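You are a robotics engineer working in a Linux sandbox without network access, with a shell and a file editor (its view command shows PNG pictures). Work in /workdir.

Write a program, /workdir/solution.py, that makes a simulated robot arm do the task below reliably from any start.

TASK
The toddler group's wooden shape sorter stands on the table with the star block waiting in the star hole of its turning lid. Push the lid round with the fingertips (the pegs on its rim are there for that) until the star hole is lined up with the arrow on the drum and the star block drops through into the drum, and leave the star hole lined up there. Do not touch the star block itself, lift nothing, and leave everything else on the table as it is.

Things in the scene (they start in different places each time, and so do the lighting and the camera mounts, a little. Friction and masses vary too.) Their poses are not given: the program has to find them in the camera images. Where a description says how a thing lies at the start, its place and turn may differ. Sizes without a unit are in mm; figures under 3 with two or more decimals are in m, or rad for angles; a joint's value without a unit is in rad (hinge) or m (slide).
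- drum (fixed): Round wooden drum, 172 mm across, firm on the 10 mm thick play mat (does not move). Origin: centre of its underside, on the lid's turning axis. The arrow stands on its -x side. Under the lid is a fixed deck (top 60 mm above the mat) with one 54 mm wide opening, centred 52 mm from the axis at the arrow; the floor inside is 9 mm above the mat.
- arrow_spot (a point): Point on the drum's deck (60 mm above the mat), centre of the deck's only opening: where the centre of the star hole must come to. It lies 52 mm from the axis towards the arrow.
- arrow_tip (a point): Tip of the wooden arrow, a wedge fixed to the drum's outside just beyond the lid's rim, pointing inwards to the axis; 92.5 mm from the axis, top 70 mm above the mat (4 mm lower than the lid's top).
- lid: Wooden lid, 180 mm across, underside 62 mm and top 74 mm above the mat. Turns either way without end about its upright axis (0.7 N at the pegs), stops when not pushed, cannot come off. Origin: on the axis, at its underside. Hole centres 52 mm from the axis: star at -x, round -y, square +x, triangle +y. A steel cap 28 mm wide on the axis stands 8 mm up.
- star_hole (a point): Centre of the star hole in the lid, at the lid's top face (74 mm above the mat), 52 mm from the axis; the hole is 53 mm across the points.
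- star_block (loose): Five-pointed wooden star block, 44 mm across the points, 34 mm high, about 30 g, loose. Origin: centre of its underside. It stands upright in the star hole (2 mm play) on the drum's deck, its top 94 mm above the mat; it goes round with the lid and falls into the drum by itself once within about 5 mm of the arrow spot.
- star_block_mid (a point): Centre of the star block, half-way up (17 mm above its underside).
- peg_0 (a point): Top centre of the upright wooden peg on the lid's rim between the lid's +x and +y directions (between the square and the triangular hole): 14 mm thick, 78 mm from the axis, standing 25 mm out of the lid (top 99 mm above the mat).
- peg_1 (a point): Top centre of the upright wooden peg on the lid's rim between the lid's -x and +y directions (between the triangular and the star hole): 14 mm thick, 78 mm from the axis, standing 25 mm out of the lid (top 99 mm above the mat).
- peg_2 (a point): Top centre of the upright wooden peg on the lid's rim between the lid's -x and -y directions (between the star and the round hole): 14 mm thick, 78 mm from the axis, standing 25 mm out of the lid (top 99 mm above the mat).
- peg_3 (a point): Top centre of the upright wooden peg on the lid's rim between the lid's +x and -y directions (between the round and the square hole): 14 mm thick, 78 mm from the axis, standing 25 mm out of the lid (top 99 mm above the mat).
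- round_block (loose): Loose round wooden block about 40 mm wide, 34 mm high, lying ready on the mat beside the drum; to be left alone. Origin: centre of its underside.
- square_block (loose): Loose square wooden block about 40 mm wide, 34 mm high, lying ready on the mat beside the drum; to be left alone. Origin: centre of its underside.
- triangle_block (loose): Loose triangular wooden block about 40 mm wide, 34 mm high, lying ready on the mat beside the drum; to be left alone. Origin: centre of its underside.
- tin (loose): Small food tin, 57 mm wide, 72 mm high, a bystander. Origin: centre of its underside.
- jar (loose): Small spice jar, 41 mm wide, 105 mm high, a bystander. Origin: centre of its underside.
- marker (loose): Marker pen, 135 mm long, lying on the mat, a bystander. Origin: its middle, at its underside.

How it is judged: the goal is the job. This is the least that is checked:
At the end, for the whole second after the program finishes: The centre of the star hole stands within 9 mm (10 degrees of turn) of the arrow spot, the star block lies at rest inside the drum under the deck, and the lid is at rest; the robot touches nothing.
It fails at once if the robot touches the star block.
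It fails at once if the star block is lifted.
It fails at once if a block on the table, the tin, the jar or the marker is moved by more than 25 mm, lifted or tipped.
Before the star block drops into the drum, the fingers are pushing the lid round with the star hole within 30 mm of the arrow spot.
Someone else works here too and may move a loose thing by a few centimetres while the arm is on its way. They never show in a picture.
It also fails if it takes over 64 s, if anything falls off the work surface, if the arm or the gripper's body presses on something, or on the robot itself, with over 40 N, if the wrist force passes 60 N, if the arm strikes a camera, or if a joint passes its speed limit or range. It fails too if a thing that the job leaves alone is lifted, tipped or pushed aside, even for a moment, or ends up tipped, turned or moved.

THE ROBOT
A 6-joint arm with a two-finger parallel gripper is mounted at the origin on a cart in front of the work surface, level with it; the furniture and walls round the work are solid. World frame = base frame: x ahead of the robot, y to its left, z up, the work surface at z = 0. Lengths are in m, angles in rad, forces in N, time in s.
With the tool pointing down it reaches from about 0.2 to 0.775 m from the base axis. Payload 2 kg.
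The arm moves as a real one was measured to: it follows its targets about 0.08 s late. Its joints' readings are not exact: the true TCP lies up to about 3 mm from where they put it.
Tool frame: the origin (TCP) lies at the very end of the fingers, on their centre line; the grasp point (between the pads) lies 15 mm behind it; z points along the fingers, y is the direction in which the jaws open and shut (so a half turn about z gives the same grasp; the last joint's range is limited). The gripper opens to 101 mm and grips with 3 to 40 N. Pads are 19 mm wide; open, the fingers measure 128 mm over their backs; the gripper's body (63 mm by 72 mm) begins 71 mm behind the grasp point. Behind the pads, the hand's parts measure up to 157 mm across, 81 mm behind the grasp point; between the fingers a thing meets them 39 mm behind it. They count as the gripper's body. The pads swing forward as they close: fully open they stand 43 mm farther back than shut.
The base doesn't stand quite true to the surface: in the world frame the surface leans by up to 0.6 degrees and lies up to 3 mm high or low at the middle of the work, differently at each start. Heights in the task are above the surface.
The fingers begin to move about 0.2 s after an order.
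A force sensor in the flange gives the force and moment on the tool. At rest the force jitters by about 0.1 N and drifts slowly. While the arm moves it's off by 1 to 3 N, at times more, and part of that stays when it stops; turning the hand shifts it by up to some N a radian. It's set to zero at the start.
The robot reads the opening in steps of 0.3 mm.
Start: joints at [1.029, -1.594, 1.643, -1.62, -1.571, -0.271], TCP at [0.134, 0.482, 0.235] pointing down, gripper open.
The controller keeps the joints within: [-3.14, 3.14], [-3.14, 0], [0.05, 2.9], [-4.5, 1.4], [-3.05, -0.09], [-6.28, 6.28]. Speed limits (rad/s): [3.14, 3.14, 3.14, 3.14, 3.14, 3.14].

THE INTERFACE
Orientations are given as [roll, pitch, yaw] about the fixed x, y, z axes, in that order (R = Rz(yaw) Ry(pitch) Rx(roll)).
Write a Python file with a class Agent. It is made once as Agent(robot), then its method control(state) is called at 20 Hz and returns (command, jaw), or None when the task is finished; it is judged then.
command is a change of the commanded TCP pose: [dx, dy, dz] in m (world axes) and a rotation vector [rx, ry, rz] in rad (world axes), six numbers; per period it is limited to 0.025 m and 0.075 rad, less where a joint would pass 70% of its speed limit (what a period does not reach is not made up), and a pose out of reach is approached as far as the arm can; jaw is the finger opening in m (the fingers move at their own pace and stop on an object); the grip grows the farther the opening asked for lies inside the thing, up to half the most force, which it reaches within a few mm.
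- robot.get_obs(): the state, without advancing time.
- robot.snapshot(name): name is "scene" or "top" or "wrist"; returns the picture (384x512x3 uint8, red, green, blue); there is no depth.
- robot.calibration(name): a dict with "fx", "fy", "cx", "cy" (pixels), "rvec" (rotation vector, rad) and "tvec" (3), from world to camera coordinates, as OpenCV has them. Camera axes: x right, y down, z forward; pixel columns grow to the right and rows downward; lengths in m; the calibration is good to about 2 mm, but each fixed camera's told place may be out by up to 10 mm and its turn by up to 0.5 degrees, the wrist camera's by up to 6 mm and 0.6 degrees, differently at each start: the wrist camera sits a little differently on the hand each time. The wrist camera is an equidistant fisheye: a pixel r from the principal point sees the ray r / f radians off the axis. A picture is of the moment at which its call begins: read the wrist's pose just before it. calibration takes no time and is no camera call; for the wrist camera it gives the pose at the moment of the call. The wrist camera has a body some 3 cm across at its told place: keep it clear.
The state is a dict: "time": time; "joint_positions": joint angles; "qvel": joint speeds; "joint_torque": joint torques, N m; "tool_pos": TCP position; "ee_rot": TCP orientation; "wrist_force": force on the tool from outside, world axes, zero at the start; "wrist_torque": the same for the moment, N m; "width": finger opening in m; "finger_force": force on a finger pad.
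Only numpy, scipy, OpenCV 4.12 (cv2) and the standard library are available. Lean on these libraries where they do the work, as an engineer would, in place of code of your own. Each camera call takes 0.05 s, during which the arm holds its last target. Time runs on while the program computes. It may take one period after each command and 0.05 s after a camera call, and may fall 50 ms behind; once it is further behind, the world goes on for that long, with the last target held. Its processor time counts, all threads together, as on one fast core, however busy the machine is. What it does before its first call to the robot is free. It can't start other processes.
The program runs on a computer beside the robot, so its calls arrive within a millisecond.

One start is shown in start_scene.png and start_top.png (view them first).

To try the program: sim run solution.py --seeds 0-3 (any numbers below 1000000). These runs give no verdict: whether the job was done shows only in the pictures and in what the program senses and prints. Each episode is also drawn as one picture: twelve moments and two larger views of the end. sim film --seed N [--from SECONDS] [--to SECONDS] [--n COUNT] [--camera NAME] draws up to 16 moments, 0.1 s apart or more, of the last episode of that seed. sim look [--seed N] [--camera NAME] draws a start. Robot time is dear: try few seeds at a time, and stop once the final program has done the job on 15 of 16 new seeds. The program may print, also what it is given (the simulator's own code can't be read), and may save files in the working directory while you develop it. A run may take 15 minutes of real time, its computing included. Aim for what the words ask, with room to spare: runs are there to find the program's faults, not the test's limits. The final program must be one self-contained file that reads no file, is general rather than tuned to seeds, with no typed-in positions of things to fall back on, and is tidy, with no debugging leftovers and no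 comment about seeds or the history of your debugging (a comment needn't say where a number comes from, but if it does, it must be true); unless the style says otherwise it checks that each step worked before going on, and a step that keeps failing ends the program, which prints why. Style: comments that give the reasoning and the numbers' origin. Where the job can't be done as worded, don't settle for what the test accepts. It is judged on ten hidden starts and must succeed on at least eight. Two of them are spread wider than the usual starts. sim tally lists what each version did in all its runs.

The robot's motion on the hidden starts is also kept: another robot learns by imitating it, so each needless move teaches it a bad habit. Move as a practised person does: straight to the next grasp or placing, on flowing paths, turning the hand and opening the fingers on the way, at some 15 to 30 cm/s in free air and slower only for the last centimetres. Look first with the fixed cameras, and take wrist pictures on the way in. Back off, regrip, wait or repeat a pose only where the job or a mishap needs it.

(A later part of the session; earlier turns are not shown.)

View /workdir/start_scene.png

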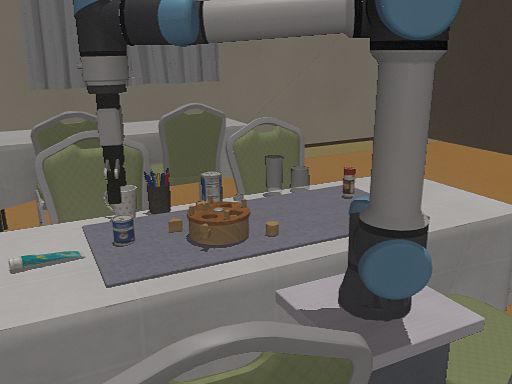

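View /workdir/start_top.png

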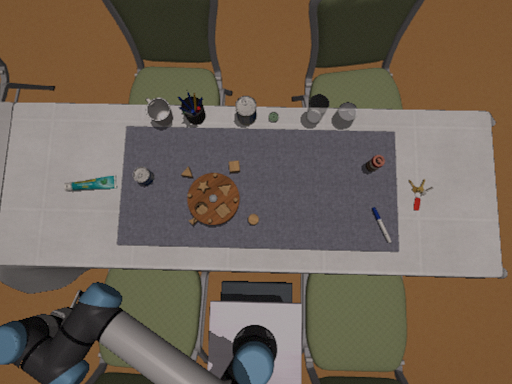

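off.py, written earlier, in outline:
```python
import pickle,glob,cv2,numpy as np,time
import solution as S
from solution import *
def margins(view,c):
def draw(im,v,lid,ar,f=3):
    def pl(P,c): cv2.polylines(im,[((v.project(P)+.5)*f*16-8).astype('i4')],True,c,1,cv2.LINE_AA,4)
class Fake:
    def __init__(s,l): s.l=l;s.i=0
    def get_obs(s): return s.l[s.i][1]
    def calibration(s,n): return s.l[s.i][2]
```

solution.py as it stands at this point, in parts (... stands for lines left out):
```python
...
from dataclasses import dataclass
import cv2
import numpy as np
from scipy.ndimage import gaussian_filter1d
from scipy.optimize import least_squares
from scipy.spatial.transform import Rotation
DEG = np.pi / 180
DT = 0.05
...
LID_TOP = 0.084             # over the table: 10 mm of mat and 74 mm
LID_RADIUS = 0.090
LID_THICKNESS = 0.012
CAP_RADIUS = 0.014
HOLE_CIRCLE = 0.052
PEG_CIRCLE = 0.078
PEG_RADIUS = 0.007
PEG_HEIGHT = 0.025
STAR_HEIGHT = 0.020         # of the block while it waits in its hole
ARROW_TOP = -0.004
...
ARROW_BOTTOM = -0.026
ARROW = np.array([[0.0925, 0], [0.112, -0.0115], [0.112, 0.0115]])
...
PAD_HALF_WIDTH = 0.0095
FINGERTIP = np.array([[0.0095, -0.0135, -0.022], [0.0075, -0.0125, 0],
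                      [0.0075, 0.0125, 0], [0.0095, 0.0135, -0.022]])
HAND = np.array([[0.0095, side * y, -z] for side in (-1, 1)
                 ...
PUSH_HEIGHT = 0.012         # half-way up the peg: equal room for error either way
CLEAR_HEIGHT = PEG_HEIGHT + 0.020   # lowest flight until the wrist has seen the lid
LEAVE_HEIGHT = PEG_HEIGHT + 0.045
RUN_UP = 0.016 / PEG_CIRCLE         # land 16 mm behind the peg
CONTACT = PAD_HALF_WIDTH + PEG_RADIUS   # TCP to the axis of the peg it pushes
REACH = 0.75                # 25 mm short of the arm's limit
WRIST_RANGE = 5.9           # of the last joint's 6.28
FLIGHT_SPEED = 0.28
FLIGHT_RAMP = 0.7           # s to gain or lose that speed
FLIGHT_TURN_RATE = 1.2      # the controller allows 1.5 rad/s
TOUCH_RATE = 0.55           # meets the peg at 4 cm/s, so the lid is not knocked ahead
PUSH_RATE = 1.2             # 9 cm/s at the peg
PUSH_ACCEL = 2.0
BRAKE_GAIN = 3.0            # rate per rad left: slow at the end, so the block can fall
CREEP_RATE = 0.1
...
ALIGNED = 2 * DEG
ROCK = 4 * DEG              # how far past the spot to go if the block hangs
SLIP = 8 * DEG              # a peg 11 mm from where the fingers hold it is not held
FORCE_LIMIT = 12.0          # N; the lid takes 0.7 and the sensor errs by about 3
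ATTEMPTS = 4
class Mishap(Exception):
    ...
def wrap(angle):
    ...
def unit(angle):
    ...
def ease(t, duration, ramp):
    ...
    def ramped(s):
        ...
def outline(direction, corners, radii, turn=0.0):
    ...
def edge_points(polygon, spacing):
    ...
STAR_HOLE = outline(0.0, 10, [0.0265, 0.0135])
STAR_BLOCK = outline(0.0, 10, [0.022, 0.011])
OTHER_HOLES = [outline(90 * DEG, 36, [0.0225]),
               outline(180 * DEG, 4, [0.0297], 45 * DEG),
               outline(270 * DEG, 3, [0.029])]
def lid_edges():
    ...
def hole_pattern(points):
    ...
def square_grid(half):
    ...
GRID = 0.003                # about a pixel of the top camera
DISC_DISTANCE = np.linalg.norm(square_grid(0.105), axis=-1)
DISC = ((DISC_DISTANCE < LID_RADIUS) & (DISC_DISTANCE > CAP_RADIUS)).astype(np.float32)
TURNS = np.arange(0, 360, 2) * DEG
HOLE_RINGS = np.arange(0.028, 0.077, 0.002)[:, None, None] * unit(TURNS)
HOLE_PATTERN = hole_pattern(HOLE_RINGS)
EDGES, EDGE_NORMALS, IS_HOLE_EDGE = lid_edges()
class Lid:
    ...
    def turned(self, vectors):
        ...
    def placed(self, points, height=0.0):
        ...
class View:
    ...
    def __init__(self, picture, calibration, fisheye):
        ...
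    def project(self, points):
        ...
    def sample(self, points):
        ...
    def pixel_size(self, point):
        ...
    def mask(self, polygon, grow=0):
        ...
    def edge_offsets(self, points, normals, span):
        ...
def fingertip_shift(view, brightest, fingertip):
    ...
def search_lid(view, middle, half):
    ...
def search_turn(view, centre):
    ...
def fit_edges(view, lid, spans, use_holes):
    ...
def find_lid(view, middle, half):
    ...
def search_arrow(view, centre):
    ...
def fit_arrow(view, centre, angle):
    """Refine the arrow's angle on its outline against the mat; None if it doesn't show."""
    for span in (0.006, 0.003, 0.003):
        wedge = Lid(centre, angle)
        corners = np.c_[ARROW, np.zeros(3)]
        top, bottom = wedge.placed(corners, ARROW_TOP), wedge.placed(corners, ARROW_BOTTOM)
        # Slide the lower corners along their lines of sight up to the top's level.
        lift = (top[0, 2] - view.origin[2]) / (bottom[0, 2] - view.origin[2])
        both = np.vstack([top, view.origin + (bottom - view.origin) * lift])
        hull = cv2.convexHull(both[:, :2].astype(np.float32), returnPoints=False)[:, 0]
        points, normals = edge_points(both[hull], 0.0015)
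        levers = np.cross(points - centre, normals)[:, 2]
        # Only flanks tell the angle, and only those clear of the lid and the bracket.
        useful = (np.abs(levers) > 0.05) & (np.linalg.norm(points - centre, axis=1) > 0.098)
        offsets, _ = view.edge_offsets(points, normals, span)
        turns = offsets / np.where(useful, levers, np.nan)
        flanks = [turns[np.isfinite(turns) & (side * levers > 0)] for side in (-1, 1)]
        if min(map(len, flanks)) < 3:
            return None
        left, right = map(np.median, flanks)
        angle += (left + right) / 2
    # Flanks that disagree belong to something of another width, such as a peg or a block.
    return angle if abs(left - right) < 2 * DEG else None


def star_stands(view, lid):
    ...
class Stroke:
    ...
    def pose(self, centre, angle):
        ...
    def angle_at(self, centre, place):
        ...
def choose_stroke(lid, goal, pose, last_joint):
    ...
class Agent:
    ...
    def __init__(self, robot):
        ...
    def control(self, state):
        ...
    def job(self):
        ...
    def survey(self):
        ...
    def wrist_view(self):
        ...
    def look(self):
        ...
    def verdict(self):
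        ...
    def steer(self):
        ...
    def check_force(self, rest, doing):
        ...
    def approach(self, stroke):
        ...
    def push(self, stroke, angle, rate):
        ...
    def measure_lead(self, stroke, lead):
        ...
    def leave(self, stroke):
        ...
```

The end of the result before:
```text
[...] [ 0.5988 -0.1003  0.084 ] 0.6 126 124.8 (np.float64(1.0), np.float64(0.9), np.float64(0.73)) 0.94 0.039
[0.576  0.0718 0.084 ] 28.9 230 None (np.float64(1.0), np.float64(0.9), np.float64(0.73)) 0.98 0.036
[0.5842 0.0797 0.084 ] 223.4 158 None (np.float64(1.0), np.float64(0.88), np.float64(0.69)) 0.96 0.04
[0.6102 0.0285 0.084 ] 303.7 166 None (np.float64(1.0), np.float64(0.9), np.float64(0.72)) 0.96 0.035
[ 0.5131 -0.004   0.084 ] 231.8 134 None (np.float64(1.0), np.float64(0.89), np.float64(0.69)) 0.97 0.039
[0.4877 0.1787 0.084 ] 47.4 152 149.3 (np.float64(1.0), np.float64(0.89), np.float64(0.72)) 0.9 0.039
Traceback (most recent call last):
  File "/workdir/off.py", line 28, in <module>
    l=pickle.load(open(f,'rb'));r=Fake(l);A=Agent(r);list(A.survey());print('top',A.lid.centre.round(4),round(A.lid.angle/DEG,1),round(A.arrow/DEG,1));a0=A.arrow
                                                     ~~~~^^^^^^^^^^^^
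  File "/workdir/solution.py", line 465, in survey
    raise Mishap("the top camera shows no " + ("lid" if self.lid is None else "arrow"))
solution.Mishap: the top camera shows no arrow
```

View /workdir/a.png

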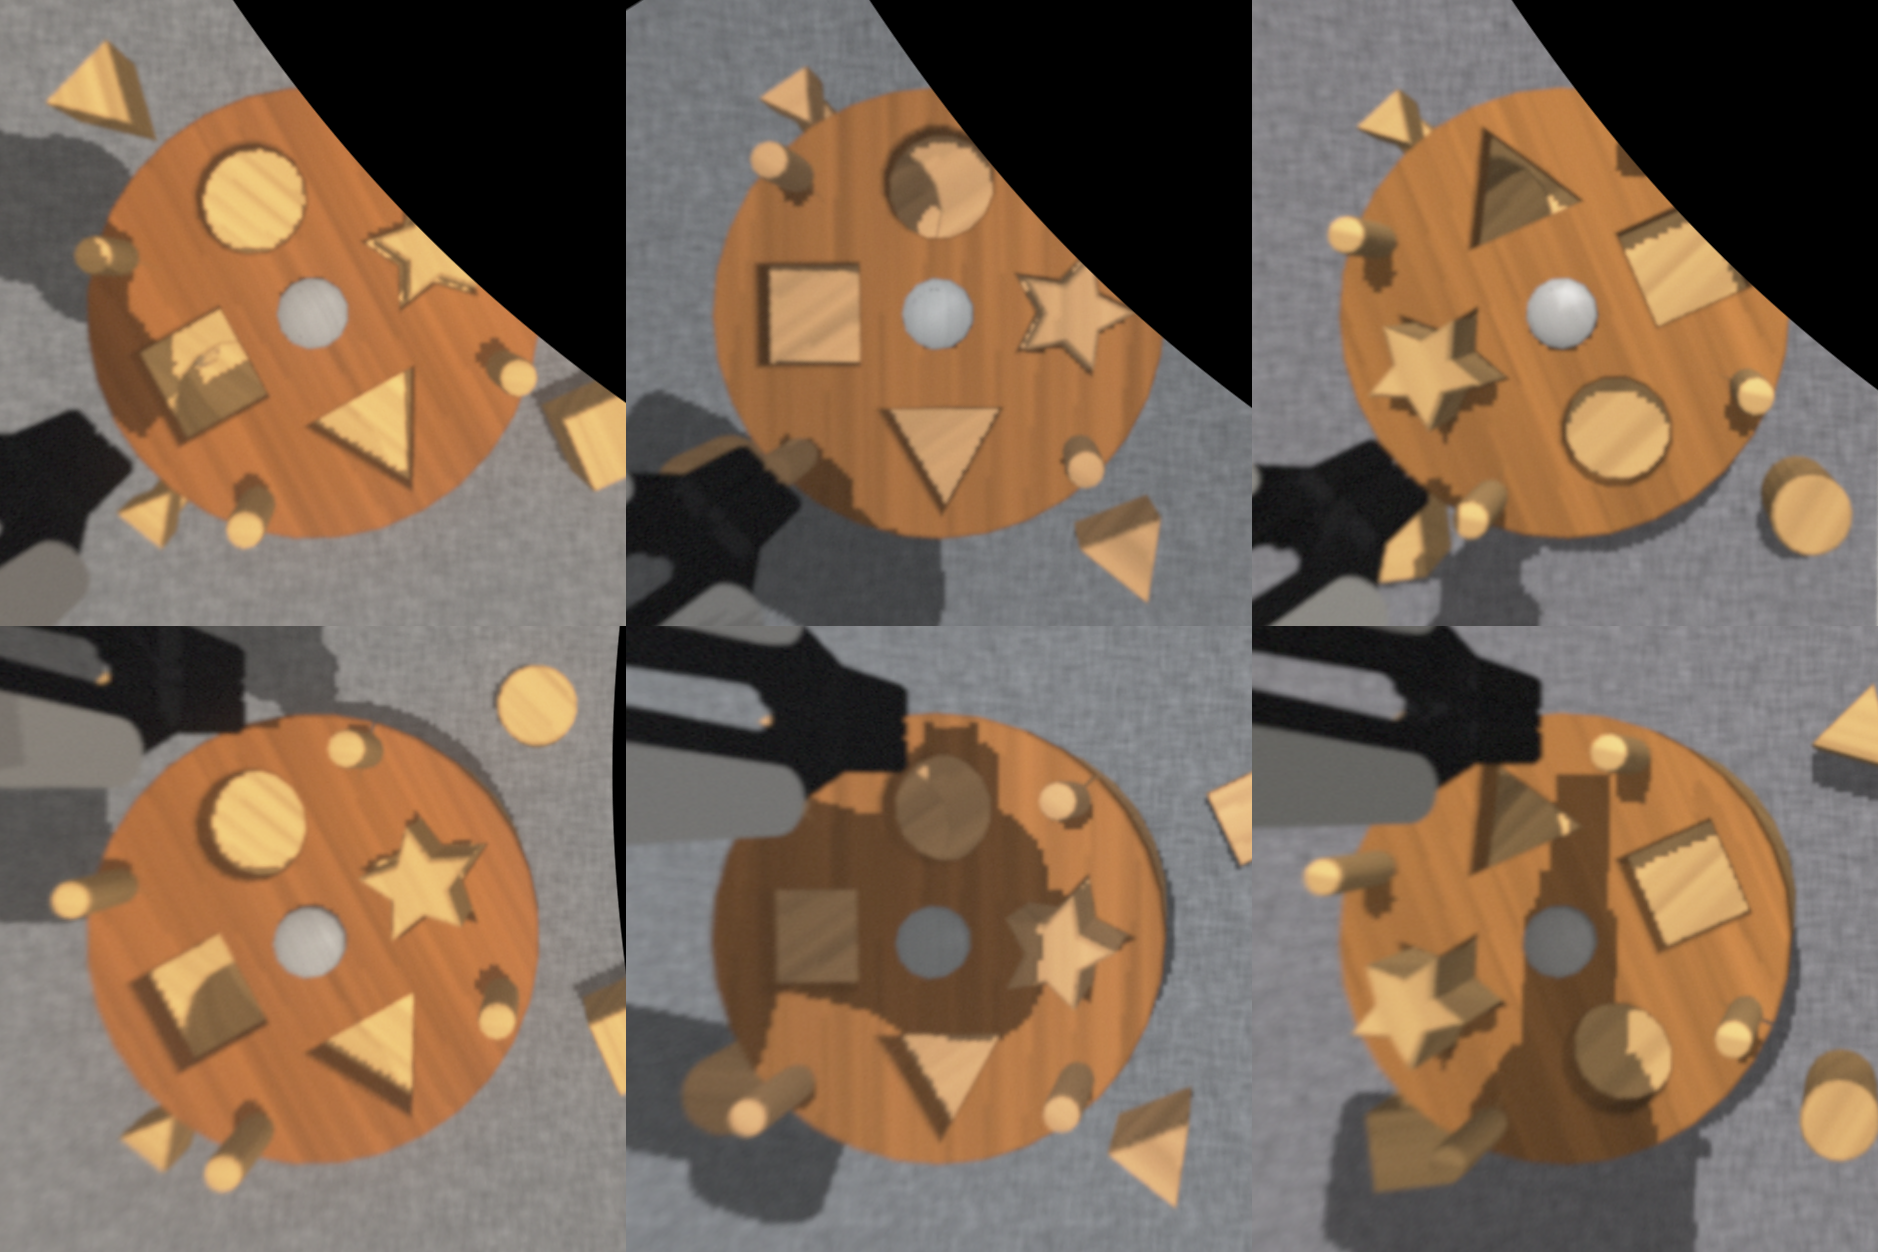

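```bash
cd /workdir; python3 - <<'E'
s=open('solution.py').read()
s=s.replace("    return angle if abs(left - right) < 2 * DEG else None","    misfit = abs(left - right) * ARROW[1, 0]\n    print('   misfit',round((left-right)/DEG,2),list(map(len,flanks)))\n    return angle if misfit < 0.002 + 2 * view.pixel_size(centre) else None")
open('solution.py','w').write(s)
E
OMP_NUM_THREADS=1 python3 off.py | sed 's/np.float64//g' | uniq
```

View /workdir/a.png

```text
   misfit -2.87 [11, 13]
[ 0.5738 -0.1261  0.084 ] 285.5 188 188.6 ((1.0), (0.91), (0.72)) 0.94 0.047
   misfit -0.97 [13, 12]
[ 0.6284 -0.0517  0.084 ] 203.6 134 133.4 ((1.0), (0.89), (0.72)) 0.96 0.04
   misfit -1.98 [13, 12]
[ 0.5988 -0.1003  0.084 ] 0.6 126 124.8 ((1.0), (0.9), (0.73)) 0.94 0.041
   misfit -2.79 [11, 11]
[0.576  0.0718 0.084 ] 28.9 230 230.8 ((1.0), (0.9), (0.73)) 0.98 0.042
   misfit -2.42 [11, 10]
[0.5842 0.0797 0.084 ] 223.4 158 155.6 ((1.0), (0.88), (0.69)) 0.96 0.042
   misfit -2.04 [13, 11]
[0.6102 0.0285 0.084 ] 303.7 166 166.5 ((1.0), (0.9), (0.72)) 0.96 0.042
   misfit -2.04 [11, 11]
[ 0.5131 -0.004   0.084 ] 231.8 134 131.8 ((1.0), (0.89), (0.69)) 0.97 0.042
   misfit -1.83 [11, 10]
[0.4877 0.1787 0.084 ] 47.4 152 149.3 ((1.0), (0.89), (0.72)) 0.9 0.043
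   misfit -2.79 [11, 11]
top [0.576  0.0718 0.084 ] 28.9 230.8
   misfit 0.72 [10, 9]
[0.5834 0.0578 0.0826] 28.5 231.4 None ((0.91), (0.93), (0.72)) 0.74 0.032
   misfit 0.33 [9, 9]
[0.5836 0.0577 0.0833] 28.6 231.4 None ((0.84), (0.92), (0.72)) 0.88 0.031
[0.5836 0.0584 0.0833] 28.9 None None ((0.92), (0.91), (0.71)) 0.92 0.024
   misfit 0.03 [9, 8]
   misfit 0.08 [9, 8]
[0.5833 0.0587 0.0834] 28.9 231.3 True ((0.97), (0.88), (0.68)) 0.84 0.029
[0.5832 0.0586 0.0837] 28.8 None True ((0.86), (0.79), (0.67)) 0.79 0.025
   misfit -0.08 [10, 10]
   misfit -0.05 [10, 10]
[0.5833 0.0576 0.0842] 29.2 231.5 True ((1.0), (0.85), (0.71)) 0.84 0.03
   misfit -1.98 [13, 12]
top [ 0.5988 -0.1003  0.084 ] 0.6 124.8
   misfit 0.71 [9, 9]
[ 0.5928 -0.0994  0.0866] 0.6 124.3 None ((0.98), (0.92), (0.7)) 0.89 0.025
   misfit 0.0 [9, 9]
[ 0.593  -0.0999  0.087 ] 0.6 124.3 None ((0.93), (0.9), (0.68)) 0.95 0.024
   misfit 0.23 [9, 10]
   misfit 0.17 [9, 10]
[ 0.5926 -0.0996  0.087 ] 0.7 124.1 None ((0.93), (0.92), (0.7)) 0.9 0.024
[ 0.5921 -0.0997  0.0872] 0.7 None True ((0.91), (0.91), (0.7)) 0.87 0.024
   misfit 0.0 [10, 10]
[ 0.593  -0.0994  0.0886] 0.7 124.3 True ((0.85), (0.8), (0.71)) 0.77 0.025
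[ 0.5924 -0.1004  0.0861] 1.0 None True ((0.94), (0.78), (0.68)) 0.78 0.025
   misfit -0.97 [13, 12]
top [ 0.6284 -0.0517  0.084 ] 203.6 133.4
   misfit 0.73 [10, 9]
[ 0.6184 -0.0559  0.0815] 203.6 132.6 True ((0.99), (0.91), (0.72)) 0.87 0.027
   misfit 0.11 [9, 9]
[ 0.6184 -0.0553  0.0817] 203.3 132.7 True ((0.96), (0.89), (0.74)) 0.91 0.028
   misfit 0.23 [9, 10]
[ 0.619  -0.0555  0.0816] 203.6 132.5 True ((0.96), (0.89), (0.73)) 0.95 0.027
[ 0.6199 -0.055   0.0813] 203.2 None True ((0.93), (0.89), (0.71)) 0.86 0.026
   misfit 0.11 [10, 10]
[ 0.618  -0.0544  0.0812] 203.5 132.6 True ((0.82), (0.81), (0.67)) 0.88 0.029
[ 0.6172 -0.0553  0.0821] 203.3 None True ((0.95), (0.79), (0.7)) 0.85 0.025
```

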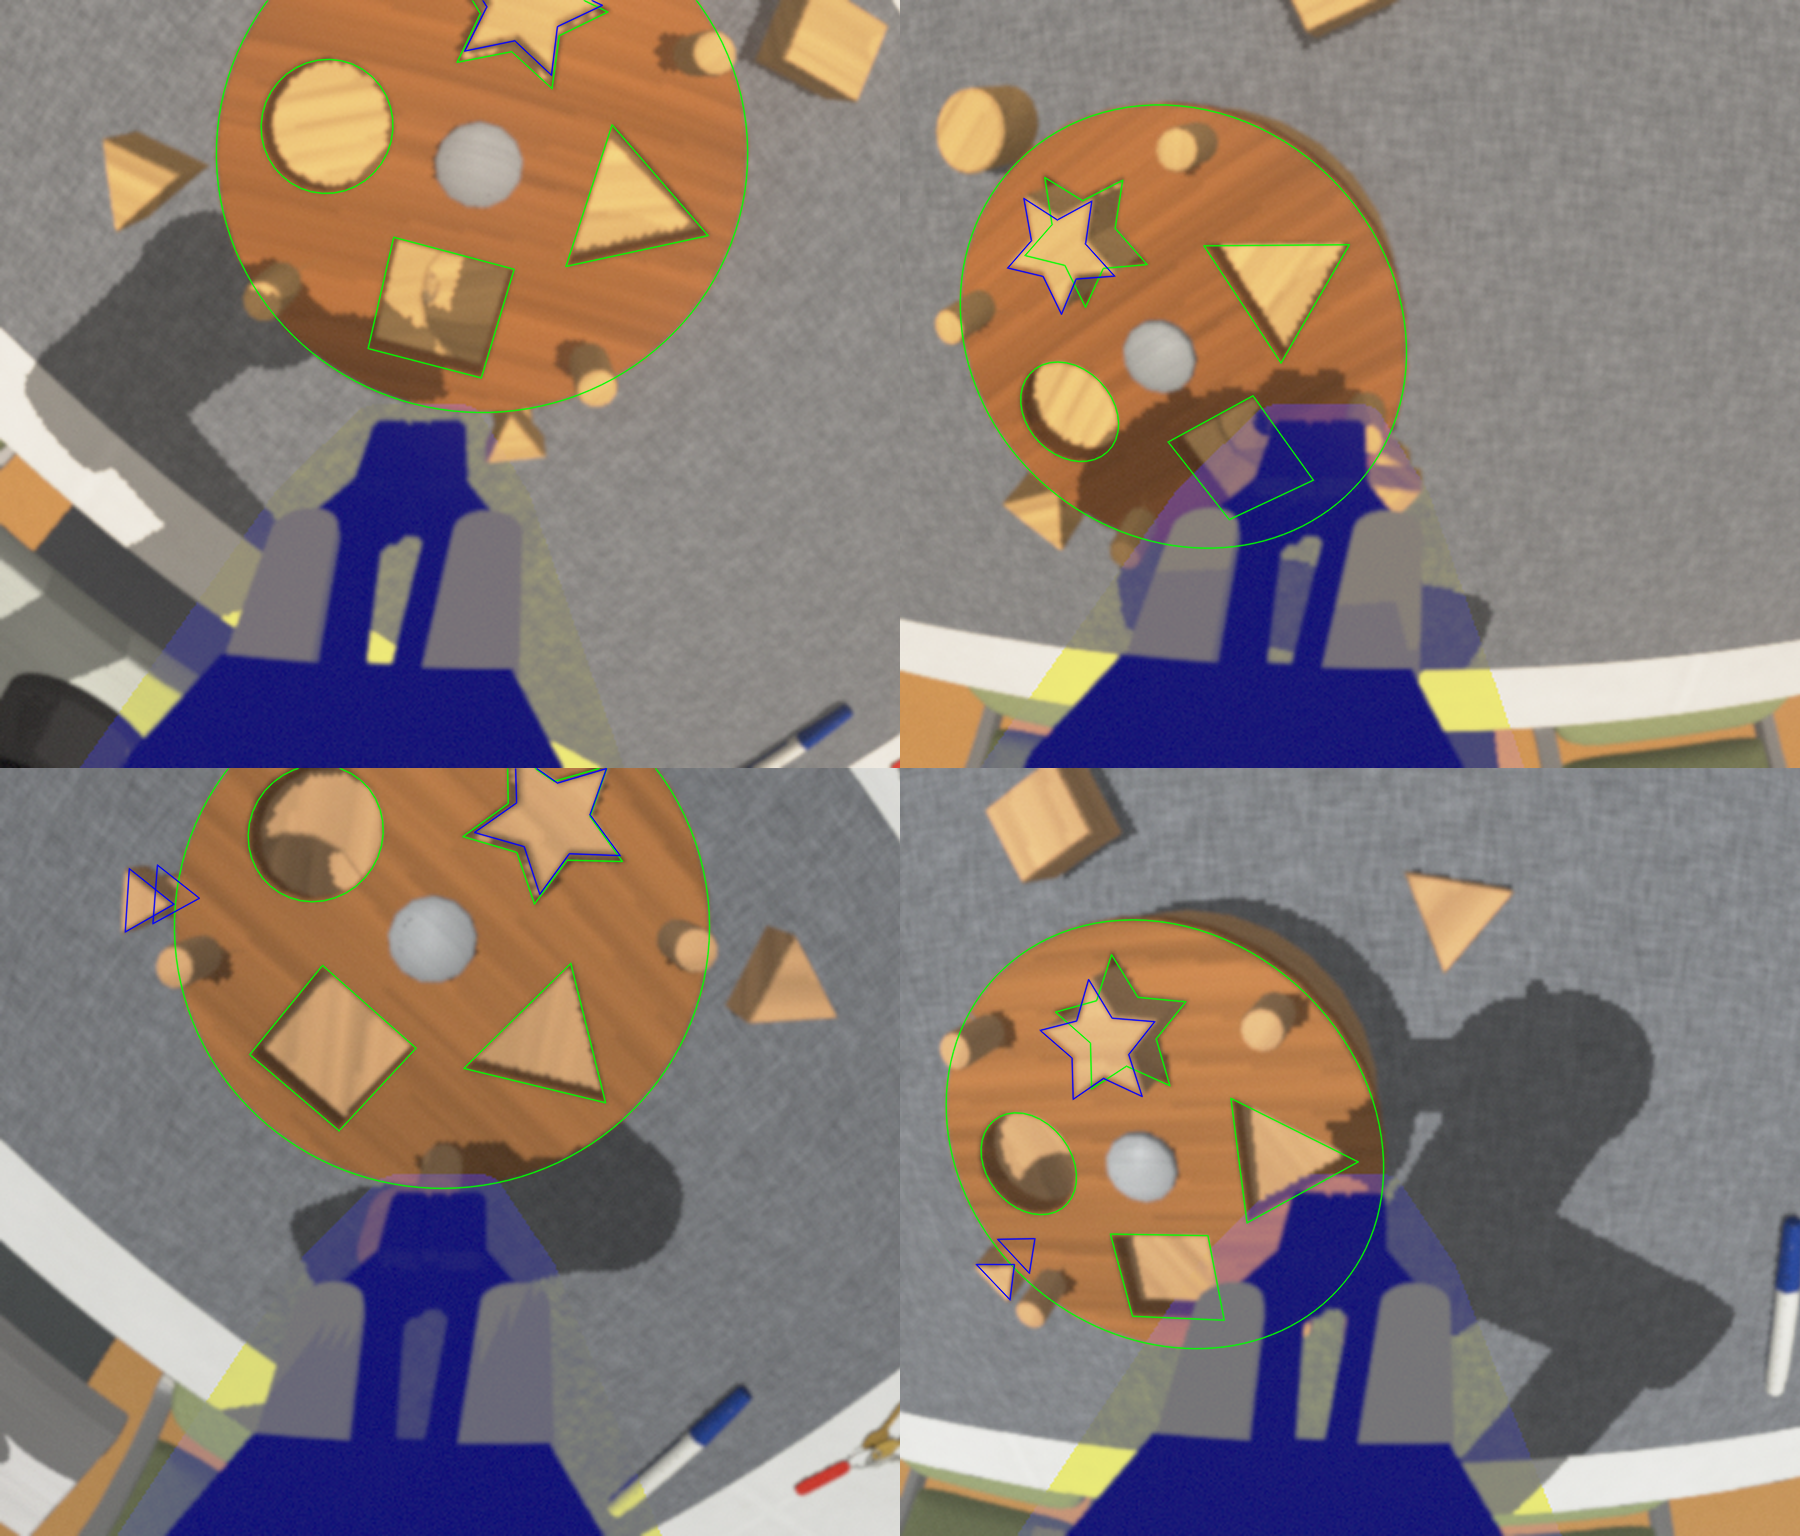

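```bash
cd /workdir; sed -i "/print('   misfit'/d" solution.py; cat > off2.py <<'E'
from off import *
res=[[],[],[],[]]
for f in sorted(glob.glob('d/hov_*')):
    l=pickle.load(open(f,'rb'));r=Fake(l);A=Agent(r);list(A.survey())
    v=View(l[0][3],l[0][2],False);print('top',[fit_edges(v,Lid(A.lid.centre,A.lid.angle+k*np.pi/2),(.005,.003,.003),True)[1].round(2) for k in range(4)])
    for r.i in (2,3,4,5,7,9):
        A.look();v,_=A.wrist_view();lid=find_lid(v,A.lid.centre,.036)
        print([fit_edges(v,Lid(lid.centre,lid.angle+k*np.pi/2),(.005,.003,.003),True)[1].round(2) for k in range(4)],margins(v,lid.centre-[0,0,.005]))
        p,n=lid.placed(EDGES),lid.turned(EDGE_NORMALS);p[((v.origin-p)*n).sum(1)>0,2]-=.012
        o,_=v.edge_offsets(p,n,.003)
        for k,sl in enumerate([slice(0,120),slice(120,156),slice(156,196),slice(196,None)]): res[k].append(np.nanmedian(o[sl])*1e3)
print(np.nanmean(res,1),np.nanstd(res,1))
E
python3 off2.py | sed 's/np.float64//g'
cat > hook.py <<'E'


import pickle as _p, time as _t
_A = Agent
class _R:
    def __init__(s, r, log): s.r, s.log = r, log
    def get_obs(s): return s.r.get_obs()
    def calibration(s, n): return s.r.calibration(n)
    def snapshot(s, n):
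        st, k = s.r.get_obs(), s.r.calibration(n); im = s.r.snapshot(n); s.log.append((n, st, k, im)); return im
class Agent(_A):
    def __init__(s, r):
        s.pics, s.tr = [], []; super().__init__(_R(r, s.pics))
    def look(s):
        p = super().look()
        print('  t%.2f' % s.state['time'], 'MISS' if p is None else '%s lid %.1f arrow %.1f %s z%.3f' % ((s.lid.centre*1e3).round(1), s.lid.angle/DEG, s.arrow/DEG, s.standing, p[2]))
        return p
    def approach(s, k):
        print('  stroke', k.way, round(k.peg/DEG), (s.lid.centre*1e3).round(1), 'lid %.1f arrow %.1f' % (s.lid.angle/DEG, s.arrow/DEG))
        s.tag = getattr(s, 'tag', '%d_%d' % tuple(s.lid.centre[:2]*1e3))
        return super().approach(k)
    def measure_lead(s, *a):
        l = super().measure_lead(*a); print('     lead %.1f' % (l/DEG)); return l
    def control(s, st):
        o = super().control(st); s.tr.append((st, s.target.copy()))
        if o is None: _p.dump((s.pics, s.tr), open('d/run_%s.pkl' % getattr(s,'tag','x'), 'wb'))
        return o
E
cat solution.py hook.py > dev.py; sim run dev.py --seeds 0-2
```

```text
top [(0.98), (0.27), (0.17), (0.29)]
[(0.75), (0.2), (0.15), (0.14)] ((0.91), (0.93), (0.72))
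[(0.88), (0.21), (0.07), (0.17)] ((0.84), (0.92), (0.72))
[(0.9), (0.14), (0.06), (0.22)] ((0.92), (0.92), (0.73))
[(0.87), (0.15), (0.15), (0.22)] ((0.97), (0.88), (0.69))
[(0.77), (0.12), (0.07), (0.17)] ((0.87), (0.77), (0.66))
[(0.84), (0.2), (0.12), (0.21)] ((1.0), (0.83), (0.74))
top [(0.95), (0.28), (0.13), (0.29)]
[(0.89), (0.16), (0.1), (0.16)] ((0.98), (0.92), (0.71))
[(0.94), (0.18), (0.08), (0.15)] ((0.94), (0.9), (0.7))
[(0.89), (0.2), (0.1), (0.15)] ((0.93), (0.92), (0.72))
[(0.86), (0.21), (0.12), (0.13)] ((0.91), (0.91), (0.71))
[(0.76), (0.23), (0.1), (0.28)] ((0.85), (0.76), (0.72))
[(0.78), (0.14), (0.07), (0.13)] ((0.95), (0.77), (0.7))
top [(0.96), (0.29), (0.19), (0.29)]
[(0.88), (0.21), (0.11), (0.15)] ((0.99), (0.91), (0.72))
[(0.91), (0.16), (0.12), (0.15)] ((0.96), (0.89), (0.73))
[(0.95), (0.16), (0.1), (0.14)] ((0.96), (0.88), (0.73))
[(0.89), (0.21), (0.1), (0.13)] ((0.93), (0.88), (0.7))
[(0.88), (0.18), (0.08), (0.15)] ((0.83), (0.8), (0.66))
[(0.84), (0.23), (0.07), (0.13)] ((0.95), (0.78), (0.66))
[-0.10833333 -0.025       0.02777778 -0.19722222] [0.05335937 0.14361407 0.14065543 0.25791483]
seed 0: ran (9.5 s)
  peaks (forces smoothed over 0.04 s; joint_speed as a share of its limit): {'wrist_N': 2.78, 'joint_speed': 0.35}
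  printed:
      stroke 1 -45 [ 598.8 -100.3   84. ] lid 0.6 arrow 124.8
      t2.85 [ 591.7 -100.3   84.5] lid 0.7 arrow 123.9 True z0.233
      t3.30 [592.3 -99.5  85.9] lid 0.8 arrow 124.2 True z0.196
      t5.70 [589.5 -95.3  85. ] lid 72.0 arrow 124.2 True z0.098
         lead 4.2
      t6.25 [587.5 -97.9  85. ] lid 108.3 arrow 123.5 True z0.097
         lead 3.9
      t7.35 [587.1 -98.7  85.1] lid 123.7 arrow 124.2 False z0.097
         lead 4.1
      t8.15 [587.  -99.3  84.8] lid 123.7 arrow 124.3 False z0.154
    Done: the star block is in, the hole 0.5 degrees from the arrow.
seed 1: ran (9.05 s)
  peaks (forces smoothed over 0.04 s; joint_speed as a share of its limit): {'wrist_N': 2.74, 'joint_speed': 0.43}
  printed:
      stroke -1 135 [576.   71.8  84. ] lid 28.9 arrow -129.2
      t1.90 MISS
      t2.35 [584.   58.6  82.6] lid 28.8 arrow -129.1 True z0.195
      t5.25 [586.8  54.7  83.1] lid -76.5 arrow -129.1 True z0.094
         lead -3.3
      t5.85 [584.   53.1  83. ] lid -115.5 arrow -128.2 True z0.095
         lead -3.5
      t6.90 [582.9  53.1  83. ] lid -128.5 arrow -128.0 False z0.095
         lead -3.7
      t7.70 [582.9  53.3  82.8] lid -128.6 arrow -128.2 False z0.152
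    Done: the star block is in, the hole 0.4 degrees from the arrow.
seed 2: ran (8.2 s)
  peaks (forces smoothed over 0.04 s; joint_speed as a share of its limit): {'wrist_N': 2.76, 'joint_speed': 0.35}
  printed:
      stroke -1 -135 [628.4 -51.7  84. ] lid 203.6 arrow 133.4
      t2.30 [617.5 -59.8  82.3] lid 203.4 arrow 133.4 True z0.233
      t2.75 [617.5 -57.1  82.5] lid 203.1 arrow 132.0 True z0.196
      t4.40 [620.7 -57.5  82. ] lid 182.9 arrow 132.0 True z0.094
         lead -3.4
      t4.95 [619.1 -58.5  82.2] lid 148.1 arrow 132.5 True z0.094
         lead -3.1
      t6.05 [618.3 -58.4  82.2] lid 132.4 arrow 132.9 False z0.094
         lead -3.1
      t6.85 [617.6 -58.4  82.1] lid 132.5 arrow 132.8 False z0.152
    Done: the star block is in, the hole 0.4 degrees from the arrow.
seed 0 drawn, picture: /workdir/pics/film_14_0.png
seed 1 drawn, picture: /workdir/pics/film_14_1.png
seed 2 drawn, picture: /workdir/pics/film_14_2.png
3 run
```

View /workdir/pics/film_14_0.png

```bash
cd /workdir; cat > show.py <<'E'
import pickle,glob,cv2,numpy as np,sys,os
fs=sorted(glob.glob('d/run_*'),key=os.path.getmtime)[-int(sys.argv[1]):]
rows=[];plots=[]
for f in fs:
    P,T=pickle.load(open(f,'rb'));rows.append(np.hstack([P[i][3] for i in (2,-3,-2,-1)]))
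    t=np.array([s['time'] for s,_ in T]);p=np.array([s['tool_pos'] for s,_ in T]);F=np.array([s['wrist_force'] for s,_ in T])
    v=np.linalg.norm(np.diff(p,axis=0),axis=1)/np.diff(t)
    im=np.full((300,1000,3),255,'u1')
    for y,c in ((v*900,(255,0,0)),(p[1:,2]*900,(0,150,0)),(np.linalg.norm(F,axis=1)[1:]*30,(0,0,255))):
        cv2.polylines(im,[np.c_[t[1:]*100,295-y].astype('i4')],False,c,1,cv2.LINE_AA)
    plots.append(im);print(f,np.unique(np.diff(t).round(3),return_counts=True),t[:3])
cv2.imwrite('a.png',np.vstack(rows)[:,:,::-1]);cv2.imwrite('b.png',np.vstack(plots)[:,:,::-1])
E
python3 show.py 3
```

View /workdir/a.png

View /workdir/b.png

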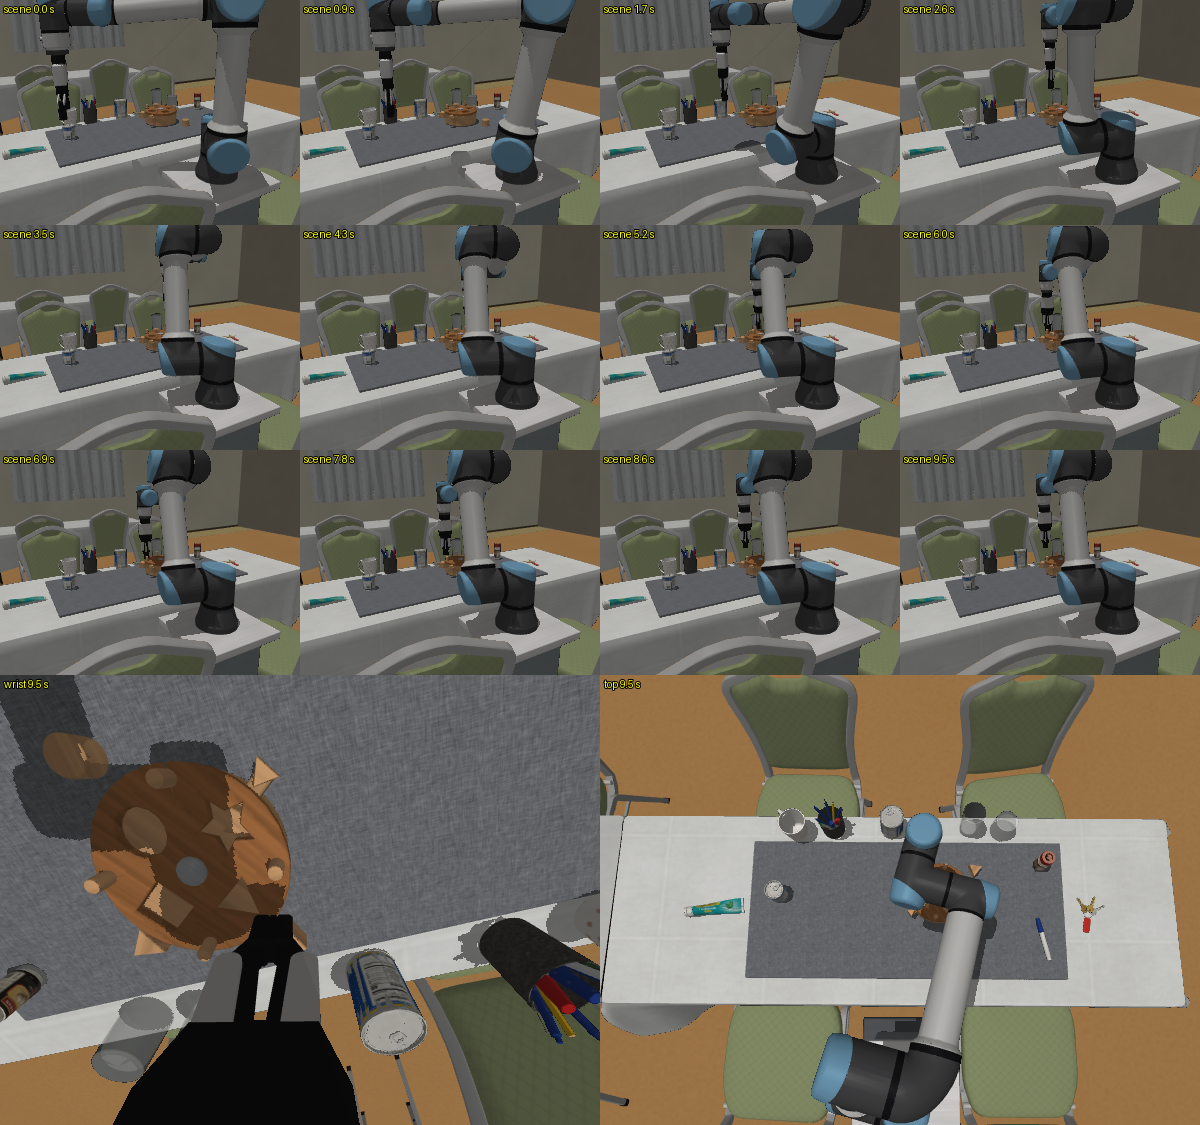

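```text
d/run_598_-100.pkl (array([0.05, 0.1 ]), array([151,   6])) [0.   0.1  0.15]
d/run_628_-51.pkl (array([0.05, 0.1 ]), array([125,   6])) [0.   0.1  0.15]
d/run_576_71.pkl (array([0.05, 0.1 ]), array([142,   6])) [0.   0.1  0.15]
```

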